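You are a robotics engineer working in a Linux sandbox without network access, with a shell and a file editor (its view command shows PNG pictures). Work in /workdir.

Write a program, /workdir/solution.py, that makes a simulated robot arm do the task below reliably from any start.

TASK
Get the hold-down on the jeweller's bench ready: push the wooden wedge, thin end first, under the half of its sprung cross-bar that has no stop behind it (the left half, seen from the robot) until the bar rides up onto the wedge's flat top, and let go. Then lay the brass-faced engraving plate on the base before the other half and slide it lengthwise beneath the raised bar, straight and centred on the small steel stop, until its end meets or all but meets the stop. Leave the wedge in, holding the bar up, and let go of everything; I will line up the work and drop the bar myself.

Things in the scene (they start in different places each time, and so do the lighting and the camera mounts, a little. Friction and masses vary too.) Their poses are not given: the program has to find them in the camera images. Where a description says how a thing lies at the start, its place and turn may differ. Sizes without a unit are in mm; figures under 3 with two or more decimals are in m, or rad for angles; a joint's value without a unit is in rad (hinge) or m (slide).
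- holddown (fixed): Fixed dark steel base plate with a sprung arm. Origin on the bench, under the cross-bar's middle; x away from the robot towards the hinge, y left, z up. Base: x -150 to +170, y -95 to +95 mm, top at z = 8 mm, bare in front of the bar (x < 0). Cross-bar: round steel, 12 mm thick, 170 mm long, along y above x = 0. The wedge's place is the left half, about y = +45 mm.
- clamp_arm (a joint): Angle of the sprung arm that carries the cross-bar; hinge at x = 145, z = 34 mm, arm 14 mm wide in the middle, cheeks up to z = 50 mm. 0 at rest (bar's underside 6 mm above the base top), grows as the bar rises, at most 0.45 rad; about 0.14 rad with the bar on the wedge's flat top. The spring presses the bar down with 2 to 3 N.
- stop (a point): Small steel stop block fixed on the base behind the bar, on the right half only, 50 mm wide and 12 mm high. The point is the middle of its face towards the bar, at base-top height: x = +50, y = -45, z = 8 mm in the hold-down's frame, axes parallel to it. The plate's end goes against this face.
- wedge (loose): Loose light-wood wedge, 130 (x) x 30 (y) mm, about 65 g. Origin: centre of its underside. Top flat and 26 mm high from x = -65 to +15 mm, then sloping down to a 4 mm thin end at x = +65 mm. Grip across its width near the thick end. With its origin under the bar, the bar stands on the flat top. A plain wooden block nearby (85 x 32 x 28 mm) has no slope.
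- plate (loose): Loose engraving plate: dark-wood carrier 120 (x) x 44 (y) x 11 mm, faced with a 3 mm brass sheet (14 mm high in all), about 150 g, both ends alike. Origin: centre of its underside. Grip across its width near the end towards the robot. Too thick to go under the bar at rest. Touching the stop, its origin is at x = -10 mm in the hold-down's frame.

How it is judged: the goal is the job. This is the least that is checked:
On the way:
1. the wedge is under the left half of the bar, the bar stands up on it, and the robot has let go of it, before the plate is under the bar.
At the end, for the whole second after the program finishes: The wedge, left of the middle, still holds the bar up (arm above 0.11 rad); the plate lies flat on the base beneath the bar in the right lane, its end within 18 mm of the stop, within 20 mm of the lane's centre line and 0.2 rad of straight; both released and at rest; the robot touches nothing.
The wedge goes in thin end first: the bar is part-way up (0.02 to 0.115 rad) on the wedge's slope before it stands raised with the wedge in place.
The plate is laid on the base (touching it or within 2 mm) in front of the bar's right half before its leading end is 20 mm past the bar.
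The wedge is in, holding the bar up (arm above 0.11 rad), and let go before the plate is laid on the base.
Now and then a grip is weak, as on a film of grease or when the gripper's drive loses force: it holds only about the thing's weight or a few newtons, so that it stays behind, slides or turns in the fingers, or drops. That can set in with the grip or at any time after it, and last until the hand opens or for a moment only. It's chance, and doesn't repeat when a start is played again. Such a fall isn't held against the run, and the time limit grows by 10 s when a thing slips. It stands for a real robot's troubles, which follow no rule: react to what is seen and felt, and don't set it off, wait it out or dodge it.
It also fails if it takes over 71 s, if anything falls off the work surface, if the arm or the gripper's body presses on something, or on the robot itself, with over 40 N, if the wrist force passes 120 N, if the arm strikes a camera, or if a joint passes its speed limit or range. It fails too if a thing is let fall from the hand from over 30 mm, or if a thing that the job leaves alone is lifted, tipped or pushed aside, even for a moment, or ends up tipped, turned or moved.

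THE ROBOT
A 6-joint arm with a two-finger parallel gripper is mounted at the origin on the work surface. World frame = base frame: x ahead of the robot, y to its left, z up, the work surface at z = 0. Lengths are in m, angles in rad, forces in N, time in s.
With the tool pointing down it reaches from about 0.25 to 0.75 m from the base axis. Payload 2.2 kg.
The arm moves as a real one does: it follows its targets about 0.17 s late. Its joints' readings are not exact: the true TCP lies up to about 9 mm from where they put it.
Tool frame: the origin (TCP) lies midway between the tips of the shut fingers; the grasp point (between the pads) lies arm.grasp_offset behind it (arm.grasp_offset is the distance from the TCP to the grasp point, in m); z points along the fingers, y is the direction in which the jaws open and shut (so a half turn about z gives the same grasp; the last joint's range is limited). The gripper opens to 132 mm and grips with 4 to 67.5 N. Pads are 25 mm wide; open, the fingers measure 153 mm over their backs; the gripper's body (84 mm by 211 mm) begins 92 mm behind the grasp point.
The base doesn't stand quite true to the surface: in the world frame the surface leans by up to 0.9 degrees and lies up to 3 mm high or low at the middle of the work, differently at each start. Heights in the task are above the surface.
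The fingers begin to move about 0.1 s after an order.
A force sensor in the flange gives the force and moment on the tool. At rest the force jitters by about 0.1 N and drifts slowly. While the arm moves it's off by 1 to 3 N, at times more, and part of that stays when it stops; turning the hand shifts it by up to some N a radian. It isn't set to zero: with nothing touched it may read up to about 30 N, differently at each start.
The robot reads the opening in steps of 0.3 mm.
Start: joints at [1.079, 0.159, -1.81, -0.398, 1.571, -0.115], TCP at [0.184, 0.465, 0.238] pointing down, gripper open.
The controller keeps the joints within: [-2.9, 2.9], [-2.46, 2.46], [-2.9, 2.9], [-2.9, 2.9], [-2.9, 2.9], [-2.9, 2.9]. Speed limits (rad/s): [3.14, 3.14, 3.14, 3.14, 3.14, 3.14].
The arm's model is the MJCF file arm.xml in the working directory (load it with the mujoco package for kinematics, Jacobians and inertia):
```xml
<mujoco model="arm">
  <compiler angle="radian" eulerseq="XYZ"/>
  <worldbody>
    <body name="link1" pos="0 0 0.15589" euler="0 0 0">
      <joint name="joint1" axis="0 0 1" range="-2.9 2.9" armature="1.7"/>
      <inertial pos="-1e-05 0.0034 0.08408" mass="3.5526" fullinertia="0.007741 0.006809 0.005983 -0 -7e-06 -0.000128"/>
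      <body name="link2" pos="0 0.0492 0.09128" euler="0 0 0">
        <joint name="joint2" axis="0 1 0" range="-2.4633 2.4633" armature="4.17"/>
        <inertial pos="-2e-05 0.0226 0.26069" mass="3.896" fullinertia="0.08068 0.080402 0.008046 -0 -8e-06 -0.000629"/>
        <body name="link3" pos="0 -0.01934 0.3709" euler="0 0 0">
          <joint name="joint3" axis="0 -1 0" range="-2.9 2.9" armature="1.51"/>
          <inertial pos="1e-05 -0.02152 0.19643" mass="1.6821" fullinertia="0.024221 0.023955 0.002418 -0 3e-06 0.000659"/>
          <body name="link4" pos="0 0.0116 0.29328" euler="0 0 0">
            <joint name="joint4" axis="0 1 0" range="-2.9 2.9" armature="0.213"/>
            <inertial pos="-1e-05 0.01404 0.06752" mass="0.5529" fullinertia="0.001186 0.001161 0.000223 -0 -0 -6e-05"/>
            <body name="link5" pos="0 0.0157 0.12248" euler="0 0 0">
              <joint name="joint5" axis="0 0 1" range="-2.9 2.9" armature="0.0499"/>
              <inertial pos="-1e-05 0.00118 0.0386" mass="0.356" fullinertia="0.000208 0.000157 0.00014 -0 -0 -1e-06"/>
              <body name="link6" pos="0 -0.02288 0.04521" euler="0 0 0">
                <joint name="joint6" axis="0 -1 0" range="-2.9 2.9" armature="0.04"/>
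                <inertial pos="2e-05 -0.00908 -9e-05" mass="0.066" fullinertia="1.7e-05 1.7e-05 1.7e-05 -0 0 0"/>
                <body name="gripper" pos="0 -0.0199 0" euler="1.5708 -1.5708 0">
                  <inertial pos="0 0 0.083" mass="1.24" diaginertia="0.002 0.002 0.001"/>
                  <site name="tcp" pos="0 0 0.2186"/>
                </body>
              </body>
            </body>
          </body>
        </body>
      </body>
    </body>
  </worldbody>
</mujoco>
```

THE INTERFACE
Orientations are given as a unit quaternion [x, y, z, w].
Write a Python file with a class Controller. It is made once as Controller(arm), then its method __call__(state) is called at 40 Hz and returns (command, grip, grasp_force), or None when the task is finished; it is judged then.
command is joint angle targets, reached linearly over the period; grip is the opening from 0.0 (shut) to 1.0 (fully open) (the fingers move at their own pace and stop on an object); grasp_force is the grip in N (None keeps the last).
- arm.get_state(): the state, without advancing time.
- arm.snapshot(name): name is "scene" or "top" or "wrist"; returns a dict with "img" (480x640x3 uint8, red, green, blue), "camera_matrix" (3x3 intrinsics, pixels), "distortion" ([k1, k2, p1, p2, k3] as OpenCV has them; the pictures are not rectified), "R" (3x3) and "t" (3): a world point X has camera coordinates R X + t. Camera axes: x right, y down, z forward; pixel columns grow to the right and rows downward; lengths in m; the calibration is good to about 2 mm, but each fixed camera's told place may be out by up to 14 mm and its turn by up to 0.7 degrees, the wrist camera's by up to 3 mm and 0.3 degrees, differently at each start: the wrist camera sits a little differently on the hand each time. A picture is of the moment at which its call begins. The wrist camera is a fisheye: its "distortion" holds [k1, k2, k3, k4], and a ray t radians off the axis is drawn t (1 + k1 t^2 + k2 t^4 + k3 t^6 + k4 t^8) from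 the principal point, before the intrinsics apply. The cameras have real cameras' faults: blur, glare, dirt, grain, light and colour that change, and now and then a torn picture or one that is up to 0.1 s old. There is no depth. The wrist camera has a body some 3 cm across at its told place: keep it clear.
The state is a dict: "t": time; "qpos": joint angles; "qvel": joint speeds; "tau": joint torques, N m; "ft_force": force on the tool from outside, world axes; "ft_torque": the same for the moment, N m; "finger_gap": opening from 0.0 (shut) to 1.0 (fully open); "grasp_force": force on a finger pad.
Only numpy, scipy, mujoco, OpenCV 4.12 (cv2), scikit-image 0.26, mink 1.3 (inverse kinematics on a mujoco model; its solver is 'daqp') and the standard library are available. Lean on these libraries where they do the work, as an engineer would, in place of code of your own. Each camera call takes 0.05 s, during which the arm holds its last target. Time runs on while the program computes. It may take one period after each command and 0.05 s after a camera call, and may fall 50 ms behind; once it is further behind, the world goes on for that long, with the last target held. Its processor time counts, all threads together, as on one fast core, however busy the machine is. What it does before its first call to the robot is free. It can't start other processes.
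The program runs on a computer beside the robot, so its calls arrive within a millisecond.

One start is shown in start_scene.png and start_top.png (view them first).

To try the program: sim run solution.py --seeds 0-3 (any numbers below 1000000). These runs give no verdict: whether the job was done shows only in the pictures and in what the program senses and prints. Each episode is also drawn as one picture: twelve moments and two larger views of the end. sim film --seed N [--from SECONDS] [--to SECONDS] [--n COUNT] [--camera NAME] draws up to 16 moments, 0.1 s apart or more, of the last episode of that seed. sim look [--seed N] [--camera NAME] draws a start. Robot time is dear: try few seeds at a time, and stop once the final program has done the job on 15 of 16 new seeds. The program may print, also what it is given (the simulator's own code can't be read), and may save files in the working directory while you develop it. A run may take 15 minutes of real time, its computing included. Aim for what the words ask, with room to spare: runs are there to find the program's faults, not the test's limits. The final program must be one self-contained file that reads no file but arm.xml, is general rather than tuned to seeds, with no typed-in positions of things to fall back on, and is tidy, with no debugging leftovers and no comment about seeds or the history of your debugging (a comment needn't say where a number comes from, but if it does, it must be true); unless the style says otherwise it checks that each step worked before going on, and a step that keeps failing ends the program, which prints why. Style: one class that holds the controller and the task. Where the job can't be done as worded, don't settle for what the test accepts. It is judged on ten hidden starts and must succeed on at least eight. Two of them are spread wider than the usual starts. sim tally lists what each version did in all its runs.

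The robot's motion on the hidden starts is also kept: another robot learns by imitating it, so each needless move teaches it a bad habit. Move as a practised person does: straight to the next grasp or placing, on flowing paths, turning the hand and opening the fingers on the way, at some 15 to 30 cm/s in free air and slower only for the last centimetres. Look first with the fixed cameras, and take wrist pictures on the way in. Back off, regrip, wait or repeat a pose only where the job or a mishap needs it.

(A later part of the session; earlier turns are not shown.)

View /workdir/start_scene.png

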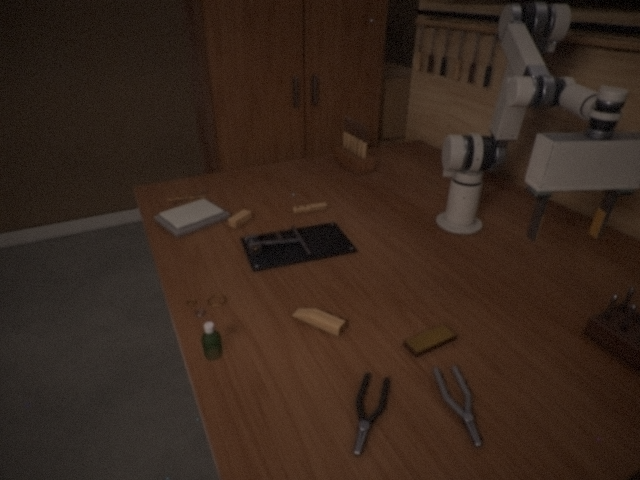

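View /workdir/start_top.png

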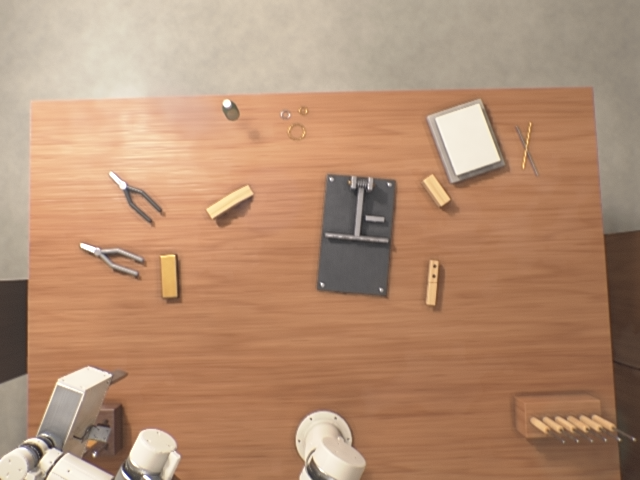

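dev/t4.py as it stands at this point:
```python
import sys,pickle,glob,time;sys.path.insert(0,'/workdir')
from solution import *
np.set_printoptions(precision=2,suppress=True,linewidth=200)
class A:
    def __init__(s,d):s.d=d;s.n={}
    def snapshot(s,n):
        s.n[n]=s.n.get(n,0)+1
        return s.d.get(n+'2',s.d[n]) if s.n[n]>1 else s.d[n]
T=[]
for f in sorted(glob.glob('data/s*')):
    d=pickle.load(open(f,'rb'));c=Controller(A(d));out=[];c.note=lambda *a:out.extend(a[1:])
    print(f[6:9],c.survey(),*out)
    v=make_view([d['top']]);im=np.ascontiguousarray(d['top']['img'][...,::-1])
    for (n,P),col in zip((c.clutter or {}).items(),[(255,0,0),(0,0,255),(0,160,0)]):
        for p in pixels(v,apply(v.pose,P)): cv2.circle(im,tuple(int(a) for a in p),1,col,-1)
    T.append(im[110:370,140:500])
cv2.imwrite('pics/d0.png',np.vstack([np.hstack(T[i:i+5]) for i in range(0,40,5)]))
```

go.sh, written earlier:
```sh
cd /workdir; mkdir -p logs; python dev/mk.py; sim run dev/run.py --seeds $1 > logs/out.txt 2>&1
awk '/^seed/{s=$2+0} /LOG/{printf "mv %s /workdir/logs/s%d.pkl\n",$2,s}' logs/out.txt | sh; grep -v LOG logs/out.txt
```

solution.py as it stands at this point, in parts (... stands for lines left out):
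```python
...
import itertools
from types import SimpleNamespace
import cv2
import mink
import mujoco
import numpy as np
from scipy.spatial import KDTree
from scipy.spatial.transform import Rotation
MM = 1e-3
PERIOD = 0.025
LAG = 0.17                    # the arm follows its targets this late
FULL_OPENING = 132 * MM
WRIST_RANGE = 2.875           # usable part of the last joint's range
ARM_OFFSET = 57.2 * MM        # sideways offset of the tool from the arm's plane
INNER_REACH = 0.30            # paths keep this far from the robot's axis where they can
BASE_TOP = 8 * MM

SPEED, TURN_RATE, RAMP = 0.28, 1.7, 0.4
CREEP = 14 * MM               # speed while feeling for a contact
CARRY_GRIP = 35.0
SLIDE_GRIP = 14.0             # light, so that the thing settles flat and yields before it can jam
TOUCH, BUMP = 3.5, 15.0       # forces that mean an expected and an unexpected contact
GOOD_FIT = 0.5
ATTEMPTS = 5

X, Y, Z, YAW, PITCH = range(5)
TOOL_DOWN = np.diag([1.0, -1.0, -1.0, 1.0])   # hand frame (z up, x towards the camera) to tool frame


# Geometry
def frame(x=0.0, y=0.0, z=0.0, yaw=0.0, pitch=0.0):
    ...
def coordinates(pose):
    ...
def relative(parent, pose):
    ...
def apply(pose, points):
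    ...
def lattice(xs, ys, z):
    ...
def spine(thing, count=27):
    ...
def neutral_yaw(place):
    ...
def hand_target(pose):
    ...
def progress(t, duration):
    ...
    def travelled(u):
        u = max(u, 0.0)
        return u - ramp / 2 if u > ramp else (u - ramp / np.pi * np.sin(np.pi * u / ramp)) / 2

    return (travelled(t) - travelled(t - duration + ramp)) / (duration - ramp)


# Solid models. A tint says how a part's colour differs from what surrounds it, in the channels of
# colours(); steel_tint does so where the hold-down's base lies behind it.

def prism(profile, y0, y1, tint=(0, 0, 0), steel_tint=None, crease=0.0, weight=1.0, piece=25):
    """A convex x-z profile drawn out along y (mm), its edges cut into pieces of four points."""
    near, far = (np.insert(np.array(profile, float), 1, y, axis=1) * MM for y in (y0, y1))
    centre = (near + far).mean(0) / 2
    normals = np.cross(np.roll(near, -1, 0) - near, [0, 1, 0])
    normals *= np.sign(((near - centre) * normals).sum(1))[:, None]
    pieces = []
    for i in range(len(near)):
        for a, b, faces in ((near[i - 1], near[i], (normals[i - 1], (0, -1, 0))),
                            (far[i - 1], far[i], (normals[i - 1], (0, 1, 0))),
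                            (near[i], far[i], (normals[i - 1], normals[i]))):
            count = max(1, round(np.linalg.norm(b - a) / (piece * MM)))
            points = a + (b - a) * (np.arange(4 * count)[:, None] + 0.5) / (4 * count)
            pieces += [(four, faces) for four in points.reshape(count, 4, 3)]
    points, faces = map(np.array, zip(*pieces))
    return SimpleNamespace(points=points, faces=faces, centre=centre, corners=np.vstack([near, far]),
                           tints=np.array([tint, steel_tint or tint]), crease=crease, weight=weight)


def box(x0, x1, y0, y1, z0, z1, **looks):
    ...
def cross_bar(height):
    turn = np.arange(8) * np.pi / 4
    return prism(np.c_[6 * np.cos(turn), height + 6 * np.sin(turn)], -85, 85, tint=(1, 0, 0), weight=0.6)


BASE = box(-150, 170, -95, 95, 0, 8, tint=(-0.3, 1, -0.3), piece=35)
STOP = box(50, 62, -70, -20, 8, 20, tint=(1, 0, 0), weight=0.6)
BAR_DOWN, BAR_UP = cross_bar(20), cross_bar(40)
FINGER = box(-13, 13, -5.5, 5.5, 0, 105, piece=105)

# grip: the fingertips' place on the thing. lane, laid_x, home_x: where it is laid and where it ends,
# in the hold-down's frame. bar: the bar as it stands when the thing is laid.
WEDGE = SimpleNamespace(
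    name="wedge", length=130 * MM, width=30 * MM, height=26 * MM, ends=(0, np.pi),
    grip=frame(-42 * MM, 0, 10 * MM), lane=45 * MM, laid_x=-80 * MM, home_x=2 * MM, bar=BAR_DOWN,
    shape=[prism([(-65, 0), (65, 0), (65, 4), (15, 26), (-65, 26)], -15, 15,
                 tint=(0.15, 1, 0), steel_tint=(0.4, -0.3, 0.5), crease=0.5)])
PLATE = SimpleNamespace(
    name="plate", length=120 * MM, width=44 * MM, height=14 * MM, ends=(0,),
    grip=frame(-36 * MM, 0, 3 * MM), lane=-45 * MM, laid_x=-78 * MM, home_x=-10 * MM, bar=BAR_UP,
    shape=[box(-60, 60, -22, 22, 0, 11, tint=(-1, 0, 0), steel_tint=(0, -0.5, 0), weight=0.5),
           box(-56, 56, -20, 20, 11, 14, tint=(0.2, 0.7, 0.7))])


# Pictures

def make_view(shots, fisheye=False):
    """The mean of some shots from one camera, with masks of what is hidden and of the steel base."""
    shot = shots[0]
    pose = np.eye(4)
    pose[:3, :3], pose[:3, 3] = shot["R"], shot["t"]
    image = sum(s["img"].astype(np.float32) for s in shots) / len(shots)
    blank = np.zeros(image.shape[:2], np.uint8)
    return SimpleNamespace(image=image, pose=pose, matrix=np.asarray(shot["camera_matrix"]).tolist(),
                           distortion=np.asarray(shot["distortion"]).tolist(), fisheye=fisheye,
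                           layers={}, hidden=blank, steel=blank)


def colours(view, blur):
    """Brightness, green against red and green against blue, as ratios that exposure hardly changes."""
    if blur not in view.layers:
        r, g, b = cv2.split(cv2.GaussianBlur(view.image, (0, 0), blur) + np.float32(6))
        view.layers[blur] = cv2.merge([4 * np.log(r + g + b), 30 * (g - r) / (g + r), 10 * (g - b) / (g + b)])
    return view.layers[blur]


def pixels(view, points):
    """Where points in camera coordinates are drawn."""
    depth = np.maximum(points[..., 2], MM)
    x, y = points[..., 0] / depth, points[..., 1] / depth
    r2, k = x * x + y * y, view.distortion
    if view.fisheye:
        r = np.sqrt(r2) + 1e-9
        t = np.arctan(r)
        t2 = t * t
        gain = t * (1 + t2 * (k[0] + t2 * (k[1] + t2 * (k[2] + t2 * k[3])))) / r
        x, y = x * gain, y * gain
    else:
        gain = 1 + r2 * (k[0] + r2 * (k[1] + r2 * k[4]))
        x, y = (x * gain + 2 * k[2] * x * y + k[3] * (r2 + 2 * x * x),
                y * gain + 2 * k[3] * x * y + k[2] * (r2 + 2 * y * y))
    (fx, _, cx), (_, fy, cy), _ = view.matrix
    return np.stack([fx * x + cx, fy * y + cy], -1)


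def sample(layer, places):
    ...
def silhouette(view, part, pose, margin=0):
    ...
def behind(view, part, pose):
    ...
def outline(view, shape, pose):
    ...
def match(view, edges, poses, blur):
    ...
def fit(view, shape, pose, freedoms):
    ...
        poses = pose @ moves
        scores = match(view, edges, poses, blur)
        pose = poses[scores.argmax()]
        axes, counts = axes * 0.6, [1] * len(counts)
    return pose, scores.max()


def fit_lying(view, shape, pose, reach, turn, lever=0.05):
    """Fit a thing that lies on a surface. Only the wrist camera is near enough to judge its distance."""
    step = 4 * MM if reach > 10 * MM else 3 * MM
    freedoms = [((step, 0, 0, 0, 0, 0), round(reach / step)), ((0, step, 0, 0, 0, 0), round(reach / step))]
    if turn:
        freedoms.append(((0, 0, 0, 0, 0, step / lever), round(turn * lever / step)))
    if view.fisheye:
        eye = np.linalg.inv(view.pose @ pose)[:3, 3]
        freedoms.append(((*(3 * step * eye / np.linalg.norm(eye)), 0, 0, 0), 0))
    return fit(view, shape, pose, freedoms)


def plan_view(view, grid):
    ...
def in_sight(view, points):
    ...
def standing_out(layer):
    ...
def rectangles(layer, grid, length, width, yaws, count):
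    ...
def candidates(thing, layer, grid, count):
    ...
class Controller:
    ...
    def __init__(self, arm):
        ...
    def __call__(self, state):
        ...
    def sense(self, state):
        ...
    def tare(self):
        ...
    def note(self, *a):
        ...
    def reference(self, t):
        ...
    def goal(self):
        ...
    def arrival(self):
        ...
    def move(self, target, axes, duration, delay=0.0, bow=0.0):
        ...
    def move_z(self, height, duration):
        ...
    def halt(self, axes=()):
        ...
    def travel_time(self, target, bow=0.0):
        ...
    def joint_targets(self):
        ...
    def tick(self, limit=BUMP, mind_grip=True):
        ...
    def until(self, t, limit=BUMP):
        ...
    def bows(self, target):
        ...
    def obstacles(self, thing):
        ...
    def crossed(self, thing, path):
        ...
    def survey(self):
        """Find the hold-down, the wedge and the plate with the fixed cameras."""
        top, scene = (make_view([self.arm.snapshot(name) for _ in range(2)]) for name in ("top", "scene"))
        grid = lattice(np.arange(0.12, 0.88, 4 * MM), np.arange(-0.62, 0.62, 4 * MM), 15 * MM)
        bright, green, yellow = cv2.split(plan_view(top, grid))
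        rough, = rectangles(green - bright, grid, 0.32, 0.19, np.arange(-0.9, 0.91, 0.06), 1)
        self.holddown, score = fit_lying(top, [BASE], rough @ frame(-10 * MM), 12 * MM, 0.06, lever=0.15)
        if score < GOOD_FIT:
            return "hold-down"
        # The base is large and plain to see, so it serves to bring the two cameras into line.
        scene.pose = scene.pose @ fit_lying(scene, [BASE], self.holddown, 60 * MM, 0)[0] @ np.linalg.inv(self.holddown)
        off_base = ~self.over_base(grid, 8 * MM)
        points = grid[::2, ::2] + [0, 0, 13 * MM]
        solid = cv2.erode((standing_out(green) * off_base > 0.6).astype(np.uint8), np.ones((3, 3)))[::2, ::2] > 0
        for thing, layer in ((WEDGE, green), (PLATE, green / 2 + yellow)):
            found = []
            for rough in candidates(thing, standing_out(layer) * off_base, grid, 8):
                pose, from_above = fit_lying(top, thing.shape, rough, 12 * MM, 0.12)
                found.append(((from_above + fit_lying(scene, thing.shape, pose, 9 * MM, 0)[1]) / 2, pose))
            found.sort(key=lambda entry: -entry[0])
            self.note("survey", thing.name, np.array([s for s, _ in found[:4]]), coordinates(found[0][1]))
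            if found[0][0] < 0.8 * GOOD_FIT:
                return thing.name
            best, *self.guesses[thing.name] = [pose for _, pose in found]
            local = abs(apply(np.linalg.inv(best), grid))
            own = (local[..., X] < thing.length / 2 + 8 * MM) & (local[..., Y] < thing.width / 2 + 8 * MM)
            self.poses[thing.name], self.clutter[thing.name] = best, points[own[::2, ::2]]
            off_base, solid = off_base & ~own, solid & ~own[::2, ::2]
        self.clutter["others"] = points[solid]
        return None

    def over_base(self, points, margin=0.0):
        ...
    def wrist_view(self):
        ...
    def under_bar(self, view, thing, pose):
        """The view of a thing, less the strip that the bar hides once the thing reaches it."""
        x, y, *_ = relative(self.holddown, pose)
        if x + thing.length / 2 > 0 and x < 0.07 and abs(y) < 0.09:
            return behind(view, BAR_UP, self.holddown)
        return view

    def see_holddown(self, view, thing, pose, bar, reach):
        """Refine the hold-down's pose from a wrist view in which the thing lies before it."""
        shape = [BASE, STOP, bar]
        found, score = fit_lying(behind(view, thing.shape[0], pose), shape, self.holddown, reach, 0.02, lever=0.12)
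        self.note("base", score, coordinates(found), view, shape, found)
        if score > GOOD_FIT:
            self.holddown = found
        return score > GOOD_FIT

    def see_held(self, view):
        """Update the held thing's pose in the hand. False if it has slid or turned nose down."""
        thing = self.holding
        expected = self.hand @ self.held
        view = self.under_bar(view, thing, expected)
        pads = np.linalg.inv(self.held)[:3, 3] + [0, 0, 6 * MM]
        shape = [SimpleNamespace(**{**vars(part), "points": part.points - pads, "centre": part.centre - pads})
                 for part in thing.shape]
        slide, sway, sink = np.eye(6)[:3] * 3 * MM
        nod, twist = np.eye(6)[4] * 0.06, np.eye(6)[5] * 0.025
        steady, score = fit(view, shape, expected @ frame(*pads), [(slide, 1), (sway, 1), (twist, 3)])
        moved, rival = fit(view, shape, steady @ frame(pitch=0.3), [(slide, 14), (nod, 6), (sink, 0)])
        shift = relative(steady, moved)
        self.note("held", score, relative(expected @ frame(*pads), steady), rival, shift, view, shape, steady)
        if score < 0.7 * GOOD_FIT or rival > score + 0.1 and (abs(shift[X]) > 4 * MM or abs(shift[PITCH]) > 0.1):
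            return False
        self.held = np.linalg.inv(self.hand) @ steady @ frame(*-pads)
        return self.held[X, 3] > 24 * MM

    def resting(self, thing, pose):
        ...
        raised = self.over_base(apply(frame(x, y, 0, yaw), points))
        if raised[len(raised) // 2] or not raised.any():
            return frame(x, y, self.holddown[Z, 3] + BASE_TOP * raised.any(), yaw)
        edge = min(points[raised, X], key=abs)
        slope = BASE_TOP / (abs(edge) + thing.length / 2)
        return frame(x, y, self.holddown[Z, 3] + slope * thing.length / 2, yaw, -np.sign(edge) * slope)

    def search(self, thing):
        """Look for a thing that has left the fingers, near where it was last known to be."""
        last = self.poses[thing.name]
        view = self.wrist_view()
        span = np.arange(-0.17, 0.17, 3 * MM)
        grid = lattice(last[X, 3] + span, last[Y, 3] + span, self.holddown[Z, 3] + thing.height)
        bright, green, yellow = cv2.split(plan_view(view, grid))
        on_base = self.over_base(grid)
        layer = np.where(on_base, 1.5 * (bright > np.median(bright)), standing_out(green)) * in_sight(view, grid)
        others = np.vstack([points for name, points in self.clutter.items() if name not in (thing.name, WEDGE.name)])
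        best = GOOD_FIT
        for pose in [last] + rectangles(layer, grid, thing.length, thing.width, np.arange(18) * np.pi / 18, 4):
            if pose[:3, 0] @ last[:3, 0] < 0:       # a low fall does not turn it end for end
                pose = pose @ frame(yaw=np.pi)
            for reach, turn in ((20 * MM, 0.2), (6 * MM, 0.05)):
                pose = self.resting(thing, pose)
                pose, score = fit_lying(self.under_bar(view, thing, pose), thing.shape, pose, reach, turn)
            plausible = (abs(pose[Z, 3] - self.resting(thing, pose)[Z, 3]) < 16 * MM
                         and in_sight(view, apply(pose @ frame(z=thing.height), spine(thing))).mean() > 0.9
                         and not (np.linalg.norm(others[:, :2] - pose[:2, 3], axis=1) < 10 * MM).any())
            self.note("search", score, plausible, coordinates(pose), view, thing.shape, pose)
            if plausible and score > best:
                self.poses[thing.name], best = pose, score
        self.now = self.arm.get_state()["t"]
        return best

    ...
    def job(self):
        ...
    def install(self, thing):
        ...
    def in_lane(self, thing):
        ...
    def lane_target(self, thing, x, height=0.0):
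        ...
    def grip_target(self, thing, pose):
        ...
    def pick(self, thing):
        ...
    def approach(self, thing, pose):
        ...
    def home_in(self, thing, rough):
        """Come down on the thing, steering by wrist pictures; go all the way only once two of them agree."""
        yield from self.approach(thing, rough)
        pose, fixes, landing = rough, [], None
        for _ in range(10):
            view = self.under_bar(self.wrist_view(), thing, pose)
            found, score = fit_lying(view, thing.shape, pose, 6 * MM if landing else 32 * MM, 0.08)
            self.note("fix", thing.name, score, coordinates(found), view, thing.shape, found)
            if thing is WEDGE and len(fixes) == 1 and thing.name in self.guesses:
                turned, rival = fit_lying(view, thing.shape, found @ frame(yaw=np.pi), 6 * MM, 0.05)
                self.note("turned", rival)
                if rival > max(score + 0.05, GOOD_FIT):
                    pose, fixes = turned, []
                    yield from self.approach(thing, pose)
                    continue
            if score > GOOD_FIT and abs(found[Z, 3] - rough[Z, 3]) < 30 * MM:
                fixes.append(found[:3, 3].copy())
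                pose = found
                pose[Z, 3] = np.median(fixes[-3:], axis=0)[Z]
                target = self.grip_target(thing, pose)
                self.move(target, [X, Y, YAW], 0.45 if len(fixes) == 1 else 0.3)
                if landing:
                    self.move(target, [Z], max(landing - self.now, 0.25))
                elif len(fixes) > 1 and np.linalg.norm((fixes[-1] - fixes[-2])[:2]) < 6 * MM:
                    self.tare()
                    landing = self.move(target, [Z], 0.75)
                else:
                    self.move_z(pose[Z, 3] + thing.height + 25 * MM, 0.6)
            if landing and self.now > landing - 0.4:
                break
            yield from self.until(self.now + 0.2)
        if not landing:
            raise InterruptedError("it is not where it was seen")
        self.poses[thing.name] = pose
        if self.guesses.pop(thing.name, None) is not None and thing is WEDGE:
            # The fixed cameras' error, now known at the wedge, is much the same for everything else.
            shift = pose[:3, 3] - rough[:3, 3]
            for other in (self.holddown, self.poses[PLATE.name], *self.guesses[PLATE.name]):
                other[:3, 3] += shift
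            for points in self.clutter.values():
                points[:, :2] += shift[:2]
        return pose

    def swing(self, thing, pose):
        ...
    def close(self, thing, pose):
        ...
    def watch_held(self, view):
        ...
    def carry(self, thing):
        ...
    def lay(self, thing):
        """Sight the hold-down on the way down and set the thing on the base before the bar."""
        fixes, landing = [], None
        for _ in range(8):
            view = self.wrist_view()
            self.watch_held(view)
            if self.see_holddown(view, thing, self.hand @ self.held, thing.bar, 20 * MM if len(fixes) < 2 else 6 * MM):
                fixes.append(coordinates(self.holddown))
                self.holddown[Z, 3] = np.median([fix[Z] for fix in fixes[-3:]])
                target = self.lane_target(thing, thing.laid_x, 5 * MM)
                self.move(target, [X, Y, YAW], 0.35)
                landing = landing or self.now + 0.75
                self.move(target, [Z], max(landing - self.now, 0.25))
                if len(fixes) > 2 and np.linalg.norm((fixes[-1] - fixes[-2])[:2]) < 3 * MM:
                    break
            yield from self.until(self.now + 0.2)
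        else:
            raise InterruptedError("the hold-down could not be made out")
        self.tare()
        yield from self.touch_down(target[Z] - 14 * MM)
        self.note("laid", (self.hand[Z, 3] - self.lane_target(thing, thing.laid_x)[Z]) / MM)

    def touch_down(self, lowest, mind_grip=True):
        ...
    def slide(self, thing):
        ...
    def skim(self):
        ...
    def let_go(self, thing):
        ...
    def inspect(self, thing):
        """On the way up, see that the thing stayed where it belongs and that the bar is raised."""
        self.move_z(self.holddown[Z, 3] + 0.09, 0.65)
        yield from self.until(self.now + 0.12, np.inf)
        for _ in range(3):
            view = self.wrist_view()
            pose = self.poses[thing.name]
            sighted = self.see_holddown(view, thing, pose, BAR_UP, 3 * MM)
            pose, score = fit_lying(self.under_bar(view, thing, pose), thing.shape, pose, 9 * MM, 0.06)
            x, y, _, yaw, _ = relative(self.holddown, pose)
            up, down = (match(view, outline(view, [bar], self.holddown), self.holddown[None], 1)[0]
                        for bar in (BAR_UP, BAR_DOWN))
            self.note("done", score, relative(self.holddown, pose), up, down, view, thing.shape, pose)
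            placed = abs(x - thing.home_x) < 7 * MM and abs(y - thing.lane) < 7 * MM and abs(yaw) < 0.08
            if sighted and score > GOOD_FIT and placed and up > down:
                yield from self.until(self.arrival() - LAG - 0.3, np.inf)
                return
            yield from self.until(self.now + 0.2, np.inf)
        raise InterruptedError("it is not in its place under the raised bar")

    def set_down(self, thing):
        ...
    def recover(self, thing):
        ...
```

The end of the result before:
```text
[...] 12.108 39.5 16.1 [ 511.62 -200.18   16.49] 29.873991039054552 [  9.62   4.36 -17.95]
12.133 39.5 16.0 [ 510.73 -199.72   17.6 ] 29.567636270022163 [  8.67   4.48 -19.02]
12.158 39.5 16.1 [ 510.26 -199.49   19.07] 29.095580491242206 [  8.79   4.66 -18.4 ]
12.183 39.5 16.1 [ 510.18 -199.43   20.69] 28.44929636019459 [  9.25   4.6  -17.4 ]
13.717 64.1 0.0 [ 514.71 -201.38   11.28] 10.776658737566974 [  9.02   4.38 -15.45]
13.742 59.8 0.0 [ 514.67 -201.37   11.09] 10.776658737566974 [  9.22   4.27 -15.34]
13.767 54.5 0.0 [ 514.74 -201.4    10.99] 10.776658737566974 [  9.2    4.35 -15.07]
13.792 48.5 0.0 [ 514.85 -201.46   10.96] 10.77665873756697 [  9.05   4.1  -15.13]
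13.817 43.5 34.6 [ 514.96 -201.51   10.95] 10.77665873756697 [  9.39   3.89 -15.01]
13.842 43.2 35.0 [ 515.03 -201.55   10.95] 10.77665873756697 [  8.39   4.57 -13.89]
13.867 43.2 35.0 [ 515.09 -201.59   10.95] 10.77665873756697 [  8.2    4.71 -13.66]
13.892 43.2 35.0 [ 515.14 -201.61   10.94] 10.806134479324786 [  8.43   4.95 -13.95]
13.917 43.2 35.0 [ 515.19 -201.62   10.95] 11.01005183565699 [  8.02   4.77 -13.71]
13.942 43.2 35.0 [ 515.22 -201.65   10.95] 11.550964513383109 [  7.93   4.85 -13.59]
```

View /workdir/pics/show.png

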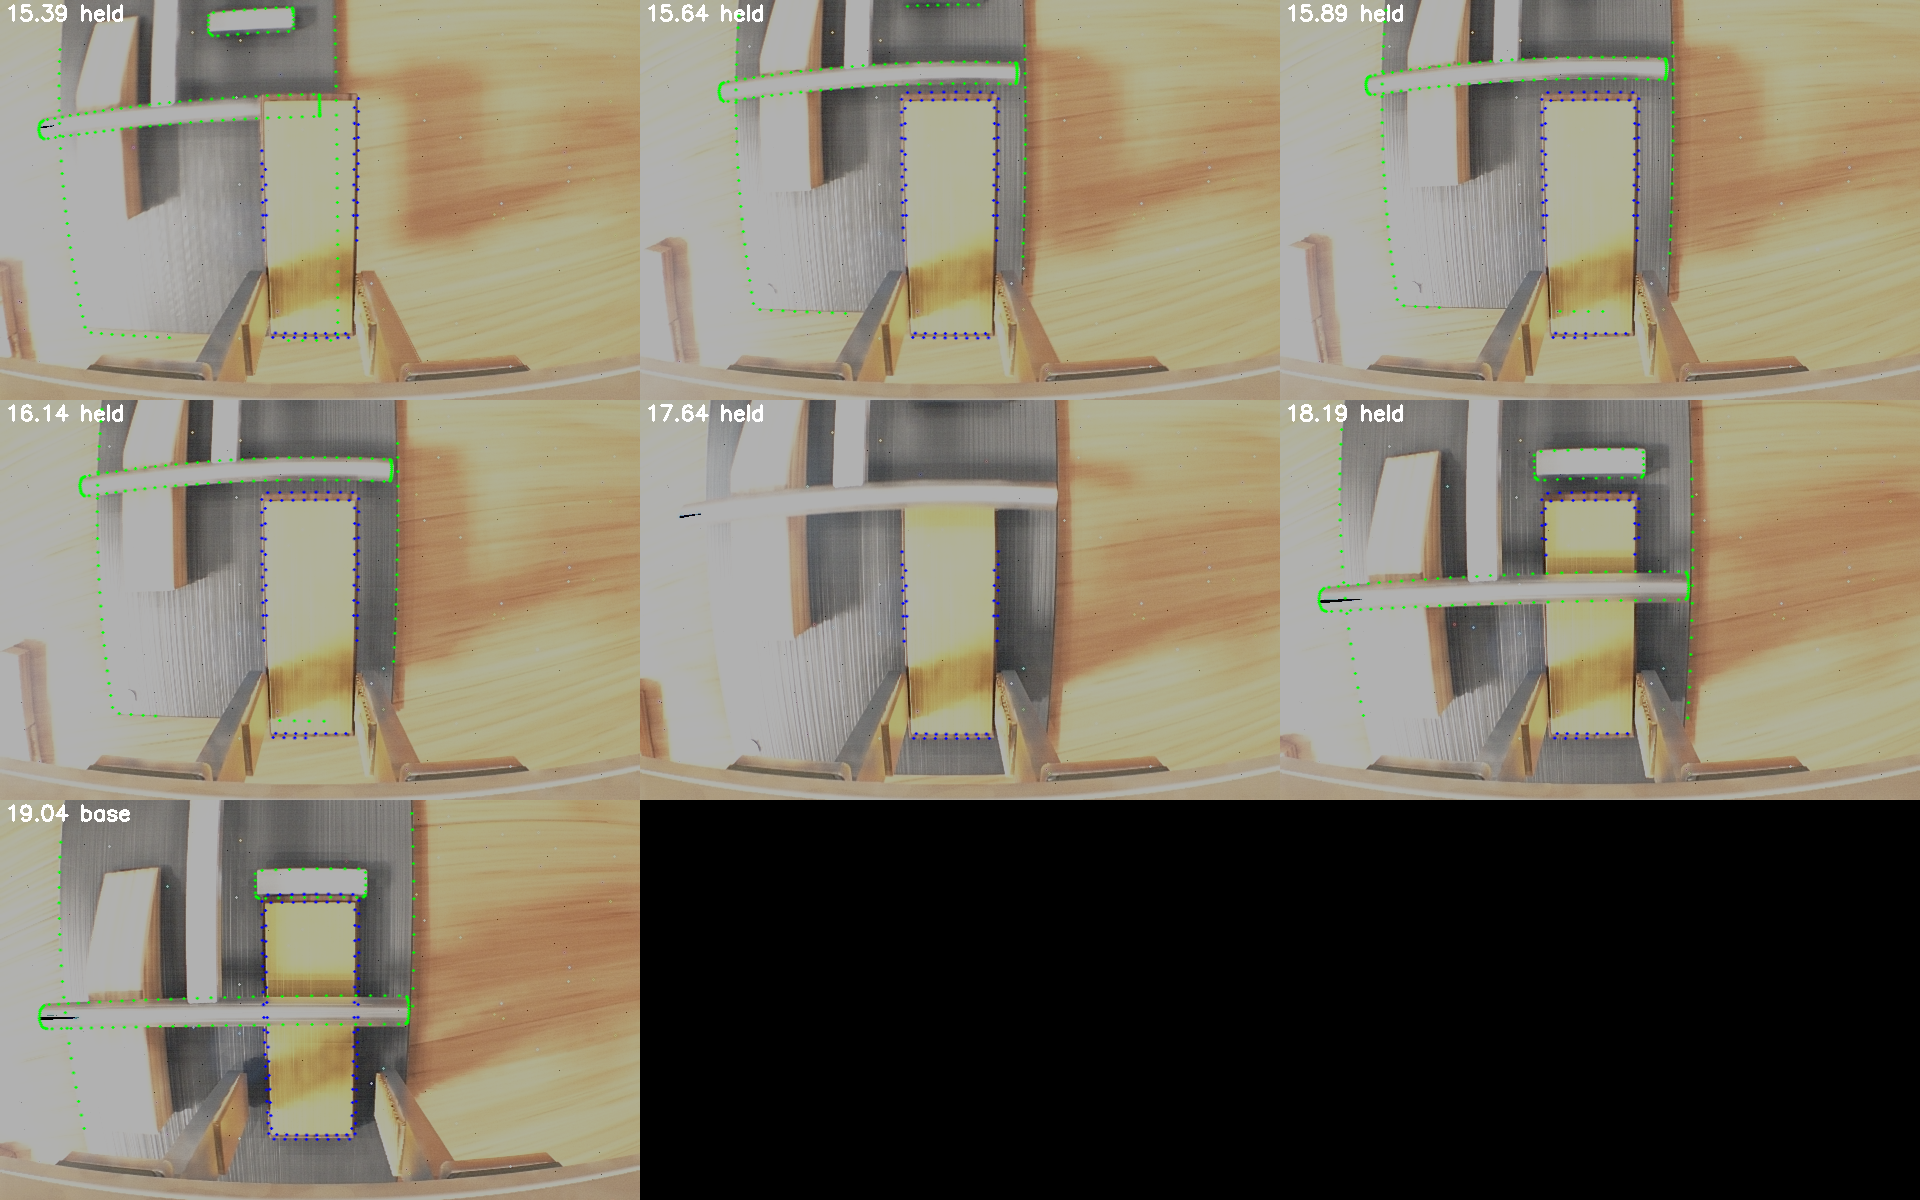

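```bash
cd /workdir; cat > dev/t5.py <<'E'
import sys,pickle;sys.path.insert(0,'/workdir')
import solution as S
from solution import *
np.set_printoptions(precision=1,suppress=True,linewidth=220)
def pre(view,blur,mode):
    if blur not in view.layers:
        if 'raw' not in view.layers:
            r,g,b=cv2.split(view.image+np.float32(6));s=r+g+b
            L={'log':lambda:4*np.log(s),'lin':lambda:4*s/np.float32(s[:350:4,::4].mean()),'sq':lambda:2*(s/np.float32(s[:350:4,::4].mean()))**2}[mode]()
            view.layers['raw']=cv2.merge([L,30*(g-r)/(g+r),10*(g-b)/(g+b)])
        view.layers[blur]=cv2.GaussianBlur(view.layers['raw'],(0,0),blur)
    return view.layers[blur]
orig=S.colours
Ls={s:pickle.load(open(f'logs/s{s}.pkl','rb')) for s in (0,2,4)}
print([(round(x[2][2]*1e3,1),round(x[0]['ft_force'][2],1)) for x in Ls[2]['ticks'] if 15.1<x[0]['t']<15.3])
for name,fn in [('orig',orig),('log',lambda v,b:pre(v,b,'log')),('lin',lambda v,b:pre(v,b,'lin')),('sq',lambda v,b:pre(v,b,'sq'))]:
    S.colours=fn;print(name)
    for s,L in Ls.items():
        out={}
        for tag,i,shape,pose,hid in L['fits']:
            if tag not in('fix','still','base','done'): continue
            n,st,shot=L['shots'][i];v=make_view([shot],True);v.hidden=np.unpackbits(hid).reshape(480,640)
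            if tag=='base':
                if s==2: continue
                H=pose;p,sc=fit_lying(v,shape,pose,.003,.02,.12);k='base'
            else:
                th=WEDGE if len(shape)==1 else PLATE
                if tag=='done':
                    if s==2: continue
                    v.steel=silhouette(v,BASE,H)
                p,sc=fit_lying(v,th.shape,pose@frame(z=.008*(s==2 and th is PLATE)),.006,.05);k=th.name+(tag=='done')*'_done'
            out.setdefault(k,[]).append(p[2,3]*1e3)
        print('  ',s,*[f'{k} {np.array(x)}' for k,x in out.items()])
E
python dev/t5.py
```

```text
[(np.float64(9.1), np.float64(-13.0)), (np.float64(7.8), np.float64(-12.8)), (np.float64(6.7), np.float64(-8.5)), (np.float64(6.6), np.float64(19.0)), (np.float64(6.6), np.float64(17.3)), (np.float64(6.5), np.float64(15.5)), (np.float64(6.5), np.float64(14.4)), (np.float64(6.5), np.float64(13.9))]
orig
   0 wedge [15.5 12.6 12.2 12. ] base [ 4.4  6.   5.5  7.   4.7  7.6  8.1  7.6 10.3  9.3] wedge_done [21.2] plate [21.6 10.8 10.4  8.7] plate_done [17.8]
   2 wedge [2.2 0.9 1.3 0.1 1.3] plate [8.3 7.8 7.8 7.2 6.5]
   4 wedge [4.4 7.  7.3 7. ] base [5.  4.3 4.1 5.1 4.9 4.6 3.8 4.2 4.8] wedge_done [17.] plate [5.3 7.8 7.8 6.3] plate_done [14.]
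log
   0 wedge [15.3 12.4 11.4 12. ] base [ 4.7  6.   5.5  7.   4.7  7.3  8.1  7.6 10.3  9.3] wedge_done [21.] plate [20.9 10.5  9.8  8.5] plate_done [17.6]
   2 wedge [ 1.4  0.6  0.5 -0.1  0.5] plate [7.3 7.3 7.1 6.7 5.9]
   4 wedge [3.3 6.  6.4 6.6] base [5.  4.1 4.1 4.8 4.9 4.6 3.8 5.5 4.8] wedge_done [16.3] plate [5.  7.2 6.8 6. ] plate_done [13.5]
lin
   0 wedge [15.3 12.  11.2 12. ] base [4.5 5.7 5.5 6.8 2.9 7.3 7.9 7.6 9.8 9.3] wedge_done [21.2] plate [20.6  9.8  9.8  8.6] plate_done [17.6]
   2 wedge [ 1.   0.7  0.2 -0.3  0.5] plate [6.7 7.3 7.1 6.5 5.9]
   4 wedge [3.2 5.9 6.3 6.1] base [4.8 4.1 4.1 4.9 4.6 4.5 3.6 3.8 4.7] wedge_done [16.6] plate [5.  7.1 6.8 6.3] plate_done [13.6]
sq
   0 wedge [15.3 12.  11.2 11.8] base [4.4 5.8 5.5 6.8 2.9 7.4 8.  7.6 9.8 9.3] wedge_done [21.1] plate [20.6  9.5  9.6  8.3] plate_done [17.6]
   2 wedge [ 0.6  0.7  0.1 -0.3  0.3] plate [6.7 7.3 6.9 6.3 5.9]
   4 wedge [2.9 5.7 6.4 6.1] base [4.7 3.8 4.1 4.8 4.6 3.4 4.8 3.8 3.5] wedge_done [19.5] plate [5.  7.1 6.6 5.9] plate_done [13.3]
```

```bash
cd /workdir; cat > dev/edlib.py <<'E'
s=open('/workdir/solution.py').read()
def rep(a,b):
    global s
    assert s.count(a)==1,(s.count(a),a); s=s.replace(a,b)
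def between(a,b,new):
    global s
    i=s.index(a);j=s.index(b,i) if b else len(s); s=s[:i]+new+s[j:]
def save(): open('/workdir/solution.py','w').write(s)
E
cat > dev/ed.py <<'E'
from edlib import *
rep('''weight=1.0, piece=25):
    """A convex x-z profile drawn out along y (mm), its edges cut into pieces of four points."""''','''weight=1.0, end_weight=1.0, piece=25):
    """A convex x-z profile drawn out along y (mm), its edges cut into pieces of four points.

    In a fit, edges along y count end_weight times as much, and those between two faces in sight crease times.
    """''')
rep("    return SimpleNamespace(points=points, faces=faces,","    weight = weight * np.where(points[:, 0, Y] == points[:, 1, Y], 1, end_weight)\n    return SimpleNamespace(points=points, faces=faces,")
rep("crease=0.5)])","crease=0.3, end_weight=2.2)])")
rep("steel_tint=(0, -0.5, 0), weight=0.5)","steel_tint=(0, -0.5, 0), weight=0.5, end_weight=2)")
rep("tint=(0.2, 0.7, 0.7))])","tint=(0.2, 0.7, 0.7), end_weight=2)])")
rep("frame(-36 * MM, 0, 3 * MM)","frame(-36 * MM, 0, 2 * MM)")
between('def make_view','def pixels','''def make_view(shots, fisheye=False):
    """The mean of some shots from one camera, with masks of what is hidden and of the steel base.

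    Its channels are brightness, green against red and green against blue, in terms that the
    exposure hardly changes.
    """
    shot = shots[0]
    pose = np.eye(4)
    pose[:3, :3], pose[:3, 3] = shot["R"], shot["t"]
    r, g, b = cv2.split(sum(s["img"].astype(np.float32) for s in shots) / len(shots) + 6)
    image = cv2.merge([4 * np.log(r + g + b), 30 * (g - r) / (g + r), 10 * (g - b) / (g + b)])
    blank = np.zeros(r.shape, np.uint8)
    return SimpleNamespace(image=image, pose=pose, matrix=np.asarray(shot["camera_matrix"]).tolist(),
                           distortion=np.asarray(shot["distortion"]).tolist(), fisheye=fisheye,
                           layers={}, hidden=blank, steel=blank)


def colours(view, blur):
    if blur not in view.layers:
        view.layers[blur] = cv2.GaussianBlur(view.image, (0, 0), blur)
    return view.layers[blur]


''')
rep("in the channels of\n# colours();","in a view's three\n# channels;")
rep("reach, turn, lever=0.05):","reach, turn, lever=0.05, along=0.0):")
rep("freedoms = [((step, 0, 0, 0, 0, 0), round(reach / step)), (","freedoms = [((step, 0, 0, 0, 0, 0), round(max(reach, along) / step)), (")
rep('''bar, reach):
        """Refine''','''bar, reach, turn=0.0):
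        """Refine''')
rep("reach, 0.02, lever=0.12)","reach, turn, lever=0.12)")
rep('''        if score > GOOD_FIT:
            self.holddown = found
        return score > GOOD_FIT
''','''        if score > FAIR_FIT:
            self.holddown = found
        return score > FAIR_FIT
''')
rep("GOOD_FIT = 0.5\n","GOOD_FIT, FAIR_FIT = 0.5, 0.35\n")
rep('''        if score < 0.7 * GOOD_FIT or rival > score + 0.1 and (abs(shift[X]) > 4 * MM or abs(shift[PITCH]) > 0.1):
''','''        if score < FAIR_FIT or rival > score + 0.1 and (abs(shift[X]) > 4 * MM or shift[PITCH] > 0.1):
''')
rep("found[0][0] < 0.8 * GOOD_FIT","found[0][0] < FAIR_FIT")
rep('''                self.poses[thing.name], best = pose, score
''','''                self.poses[thing.name], best = self.grounded(thing, pose), score
''')
rep('''    def search(self, thing):''','''    def grounded(self, thing, pose):
        """On the base, the known height of its top is better than a height judged from the thing's size."""
        return self.resting(thing, pose) if self.over_base(pose[:3, 3]) else pose

    def search(self, thing):''')
between("                fixes.append(found[:3, 3].copy())","        if not landing:",'''                fixes.append(found[:3, 3].copy())
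                pose = self.grounded(thing, found)
                target = self.grip_target(thing, pose)
                self.move(target, [X, Y, YAW], 0.45 if len(fixes) == 1 else 0.3)
                if landing and self.now > landing - 0.1:
                    self.move(target, [Z], 0.25)
                elif landing:
                    self.move_z(max(target[Z], pose[Z, 3] + 6 * MM), max(landing - self.now, 0.25))
                elif len(fixes) > 1 and np.linalg.norm((fixes[-1] - fixes[-2])[:2]) < 6 * MM:
                    self.tare()
                    landing = self.move_z(max(target[Z], pose[Z, 3] + 6 * MM), 0.65)
                else:
                    self.move_z(pose[Z, 3] + thing.height + 25 * MM, 0.6)
            if landing and self.now > landing - 0.1:
                break
            # The last picture, which settles the height, is taken as the hand slows down.
            yield from self.until(landing if landing and self.now > landing - 0.5 else self.now + 0.2)
''')
rep("for _ in range(10):","for _ in range(12):")
rep('''            if self.see_holddown(view, thing, self.hand @ self.held, thing.bar, 20 * MM if len(fixes) < 2 else 6 * MM):
                fixes.append(coordinates(self.holddown))
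                self.holddown[Z, 3] = np.median([fix[Z] for fix in fixes[-3:]])
                target = self.lane_target(thing, thing.laid_x, 5 * MM)
''','''            reach = 20 * MM if len(fixes) < 2 else 6 * MM
            if self.see_holddown(view, thing, self.hand @ self.held, thing.bar, reach, 0.02):
                fixes.append(coordinates(self.holddown))
                self.holddown = frame(*fixes[-1][:2], *np.median(fixes[-3:], axis=0)[2:])
                target = self.lane_target(thing, thing.laid_x, 6 * MM)
''')
rep("thing.shape, pose, 9 * MM, 0.06)","thing.shape, pose, 6 * MM, 0.06, along=0.06)")
rep("if sighted and score > GOOD_FIT and placed","if score > FAIR_FIT and placed")
rep("sighted = self.see_holddown(view, thing, pose, BAR_UP, 3 * MM)","self.see_holddown(view, thing, pose, BAR_UP, 3 * MM)")
save()
E
python dev/ed.py; python dev/t4.py > logs/sv2.txt; python - <<'E'
import re,numpy as np
for l in open('/workdir/logs/sv2.txt'):
    a=[np.array(x.split(),float) for x in re.findall(r'\[(.*?)\]',l)]
    print(l[:8],'W %.2f %.2f %.2f'%(a[0][0],a[0][0]-a[0][1],a[0][0]-a[0][2]),a[1][[0,1,3]],'P %.2f %.2f'%(a[2][0],a[2][0]-a[2][1]),a[3][:2])
E
```

```text
000 None W 0.83 0.14 0.24 [ 0.62  0.28 -0.92] P 0.76 0.28 [ 0.55 -0.2 ]
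001 None W 0.99 0.20 0.32 [0.31 0.33 1.83] P 0.81 0.27 [0.55 0.38]
002 None W 0.94 0.13 0.31 [ 0.47 -0.19  0.74] P 0.75 0.17 [0.58 0.2 ]
003 None W 1.11 0.19 0.39 [0.59 0.34 1.23] P 0.85 0.38 [0.45 0.35]
004 None W 0.92 0.14 0.21 [ 0.44 -0.33  2.37] P 0.86 0.38 [0.42 0.32]
005 None W 0.84 0.10 0.19 [ 0.63 -0.29 -2.27] P 0.79 0.26 [ 0.47 -0.32]
006 None W 0.83 0.11 0.16 [ 0.4  -0.22 -0.28] P 0.73 0.27 [ 0.63 -0.18]
007 None W 0.97 0.13 0.25 [ 0.46  0.23 -0.72] P 0.94 0.44 [0.54 0.35]
008 None W 0.95 0.17 0.19 [ 0.54  0.22 -2.65] P 0.92 0.40 [0.49 0.39]
009 None W 0.95 0.11 0.26 [ 0.55 -0.15 -1.87] P 0.74 0.31 [ 0.35 -0.31]
010 None W 0.98 0.12 0.26 [ 0.58  0.21 -2.1 ] P 0.87 0.34 [0.36 0.24]
011 None W 0.90 0.16 0.25 [0.57 0.17 2.09] P 0.75 0.24 [ 0.4  -0.36]
012 None W 0.82 0.10 0.21 [ 0.67 -0.19 -2.09] P 0.75 0.22 [0.33 0.34]
013 None W 0.89 0.13 0.32 [ 0.5  -0.24 -0.02] P 0.75 0.25 [ 0.6 -0.4]
014 None W 0.97 0.15 0.39 [0.56 0.22 2.13] P 0.57 0.12 [ 0.52 -0.33]
015 None W 0.86 0.10 0.25 [ 0.36  0.24 -2.16] P 0.73 0.30 [ 0.59 -0.29]
016 None W 0.87 0.09 0.29 [ 0.51 -0.2  -0.34] P 0.69 0.20 [0.31 0.37]
017 None W 0.91 0.18 0.27 [0.55 0.35 0.02] P 0.83 0.39 [0.48 0.26]
018 None W 0.86 0.15 0.22 [0.61 0.33 2.34] P 0.82 0.33 [0.41 0.34]
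019 None W 0.80 0.15 0.15 [ 0.43  0.35 -0.19] P 0.77 0.30 [ 0.56 -0.19]
020 None W 1.03 0.12 0.37 [0.6  0.2  1.05] P 0.72 0.21 [ 0.59 -0.33]
021 None W 0.86 0.12 0.24 [ 0.68  0.26 -2.22] P 0.71 0.22 [ 0.52 -0.36]
022 None W 0.89 0.15 0.26 [0.39 0.21 1.41] P 0.78 0.25 [ 0.56 -0.37]
023 None W 0.91 0.11 0.26 [ 0.56  0.19 -0.34] P 0.79 0.29 [ 0.48 -0.31]
024 None W 0.93 0.16 0.20 [ 0.44 -0.3   2.02] P 0.88 0.37 [0.48 0.3 ]
025 None W 0.96 0.21 0.27 [0.45 0.31 1.93] P 0.82 0.28 [0.61 0.22]
026 None W 0.91 0.16 0.31 [ 0.51 -0.23  0.82] P 0.83 0.36 [0.57 0.28]
027 None W 0.92 0.12 0.26 [ 0.59  0.2  -0.57] P 0.73 0.15 [ 0.37 -0.25]
028 None W 0.83 0.15 0.17 [ 0.32 -0.3  -2.06] P 0.72 0.19 [ 0.55 -0.26]
029 None W 0.76 0.09 0.18 [ 0.42  0.37 -1.69] P 0.66 0.25 [ 0.56 -0.24]
030 None W 0.92 0.18 0.25 [ 0.36 -0.32 -1.93] P 0.83 0.19 [0.54 0.18]
031 None W 0.99 0.17 0.32 [0.5  0.31 0.36] P 0.72 0.21 [ 0.38 -0.32]
032 None W 0.91 0.11 0.26 [0.45 0.22 2.6 ] P 0.81 0.25 [0.62 0.27]
033 None W 0.85 0.16 0.20 [0.43 0.33 1.4 ] P 0.80 0.32 [0.6 0.2]
034 None W 0.89 0.06 0.14 [ 0.66  0.25 -1.02] P 0.92 0.39 [0.39 0.29]
035 None W 0.84 0.20 0.21 [0.55 0.38 1.93] P 0.75 0.29 [ 0.58 -0.35]
036 None W 0.94 0.14 0.31 [ 0.44 -0.42  2.58] P 0.72 0.24 [ 0.56 -0.27]
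037 None W 0.89 0.10 0.20 [ 0.61 -0.39 -2.01] P 0.78 0.30 [ 0.43 -0.42]
038 None W 0.95 0.19 0.32 [0.45 0.37 2.13] P 0.68 0.25 [ 0.42 -0.16]
039 None W 0.73 0.09 0.13 [ 0.36  0.37 -2.97] P 0.55 0.12 [ 0.45 -0.17]
```

```bash
cd /workdir; cat > dev/sum.py <<'E'
import re,numpy as np
txt=open('/workdir/logs/out.txt').read()
for blk in re.split(r'\n(?=seed \d+:)',txt):
    L=blk.split('\n');print(L[0],re.findall(r"\{.*\}",blk)[:1])
    def col(pat): return [float(x) for x in re.findall(pat,blk)]
    mn=lambda a:min(a) if a else None
    held=[(float(a),float(b)) for a,b in re.findall(r'held ([-\d.]+) \[.*?\] ([-\d.]+)',blk)]
    print('   min fixW',mn(col(r'fix wedge ([-\d.]+)')),'fixP',mn(col(r'fix plate ([-\d.]+)')),'base',mn(col(r'base ([-\d.]+) \[')),'held',mn([a for a,b in held]),'rival+',round(max([b-a for a,b in held],default=0),2),'gap',col(r'closed ([-\d.]+)'),'laid',col(r'laid ([-\d.]+)'),'nfix',len(col(r'fix \w+ ([-\d.]+)')))
    for l in L[2:]:
        if re.search(r' s: |Stopped|touched| done | stop |Error|File|INJ',l): print('  ',l.strip())
E
sed -i 's#grep -v LOG logs/out.txt#cat logs/out.txt >> logs/all.txt; python dev/sum.py#' dev/go.sh; sh dev/go.sh 7-11,36
```

```text
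seed 7: ran (18.87 s, 0.28 s of it while the program computed) ["{'wrist_N': 17.97, 'joint_speed': 0.49}"]
   min fixW 0.942 fixP 0.841 base 0.762 held 0.749 rival+ 0.15 gap [29.906, 43.477] laid [0.758, -0.485] nfix 8
   8.43 done 1.009 [ 0.0053  0.0453  0.0105 -0.0024 -0.    ] 0.581 0.127
   16.60 stop [-0.0105 -0.0453  0.0075 -0.0012  0.0032] [-5.4867  0.7487  0.3204]
   16.93 done 1.103 [-0.0092 -0.0449  0.0067 -0.0029 -0.    ] 0.547 0.224
seed 8: ran (21.54 s, 0.24 s of it while the program computed) ["{'wrist_N': 18.31, 'joint_speed': 0.66}"]
   min fixW 1.145 fixP 0.846 base 0.838 held 0.863 rival+ 0.13 gap [29.906, 43.477] laid [0.388, 3.139] nfix 8
   10.92 done 1.05 [ 0.0057  0.0446  0.0115 -0.0009 -0.    ] 0.753 0.222
   19.27 stop [-0.0106 -0.0451  0.0118 -0.0005  0.0006] [-3.7527 -0.4913 -0.4077]
   19.59 done 1.119 [-0.0102 -0.0451  0.0099  0.0083 -0.    ] 0.486 0.037
seed 9: ran (20.59 s, 0.24 s of it while the program computed) ["{'wrist_N': 17.0, 'joint_speed': 0.5}"]
   min fixW 0.565 fixP 0.768 base 0.751 held 0.494 rival+ 0.21 gap [29.655, 43.477] laid [-1.202, 2.972] nfix 8
   10.37 done 0.965 [ 0.0041  0.0451  0.0102  0.0049 -0.    ] 0.697 0.094
   18.32 stop [-0.0098 -0.0452  0.0112  0.003   0.0015] [-4.3289 -1.0157 -0.0572]
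   18.64 done 1.01 [-0.0098 -0.0447  0.0089 -0.0064 -0.    ] 0.564 0.232
seed 10: ran (19.87 s, 0.24 s of it while the program computed) ["{'wrist_N': 18.19, 'joint_speed': 0.72}"]
   min fixW 1.047 fixP 0.941 base 0.927 held 0.756 rival+ 0.04 gap [29.906, 43.729] laid [1.843, 1.502] nfix 8
   9.57 done 1.036 [ 0.0032  0.0451  0.0118 -0.0027 -0.    ] 0.638 0.282
   17.59 stop [-0.0107 -0.045   0.0115  0.0002  0.0021] [-3.7451 -0.2693  0.5217]
   17.92 done 1.176 [-0.0103 -0.0445  0.0096  0.0021 -0.    ] 0.447 0.054
seed 11: ran (20.7 s, 0.38 s of it while the program computed) ["{'wrist_N': 14.62, 'joint_speed': 0.51}"]
   min fixW 0.995 fixP 0.785 base 0.846 held 0.596 rival+ 0.26 gap [29.906, 29.655, 43.477] laid [1.571] nfix 8
   wedge, 6.7 s: it slipped in the fingers
   10.40 done 1.027 [ 0.0026  0.0429  0.0102  0.0102 -0.    ] 0.484 0.027
   18.43 stop [-0.011  -0.045   0.0096 -0.0009  0.0026] [-4.4983  0.457  -0.5509]
   18.75 done 0.987 [-0.0092 -0.0447  0.0084  0.0021 -0.    ] 0.601 0.245
seed 36: ran (24.93 s, 0.23 s of it while the program computed) ["{'wrist_N': 14.24, 'joint_speed': 0.49}"]
   min fixW 1.111 fixP 0.79 base 0.809 held 0.623 rival+ 0.16 gap [29.906, 29.906, 43.729] laid [0.514, 1.941] nfix 12
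   wedge, 6.2 s: the grip has gone slack
   14.83 done 0.832 [ 0.0042  0.0453  0.0119  0.0049 -0.    ] 0.528 0.148
   22.66 stop [-0.0112 -0.045   0.0103 -0.0027  0.0024] [-3.7736  0.3961  0.0088]
   22.98 done 1.186 [-0.0094 -0.0446  0.0087 -0.0027 -0.    ] 0.512 0.283
```

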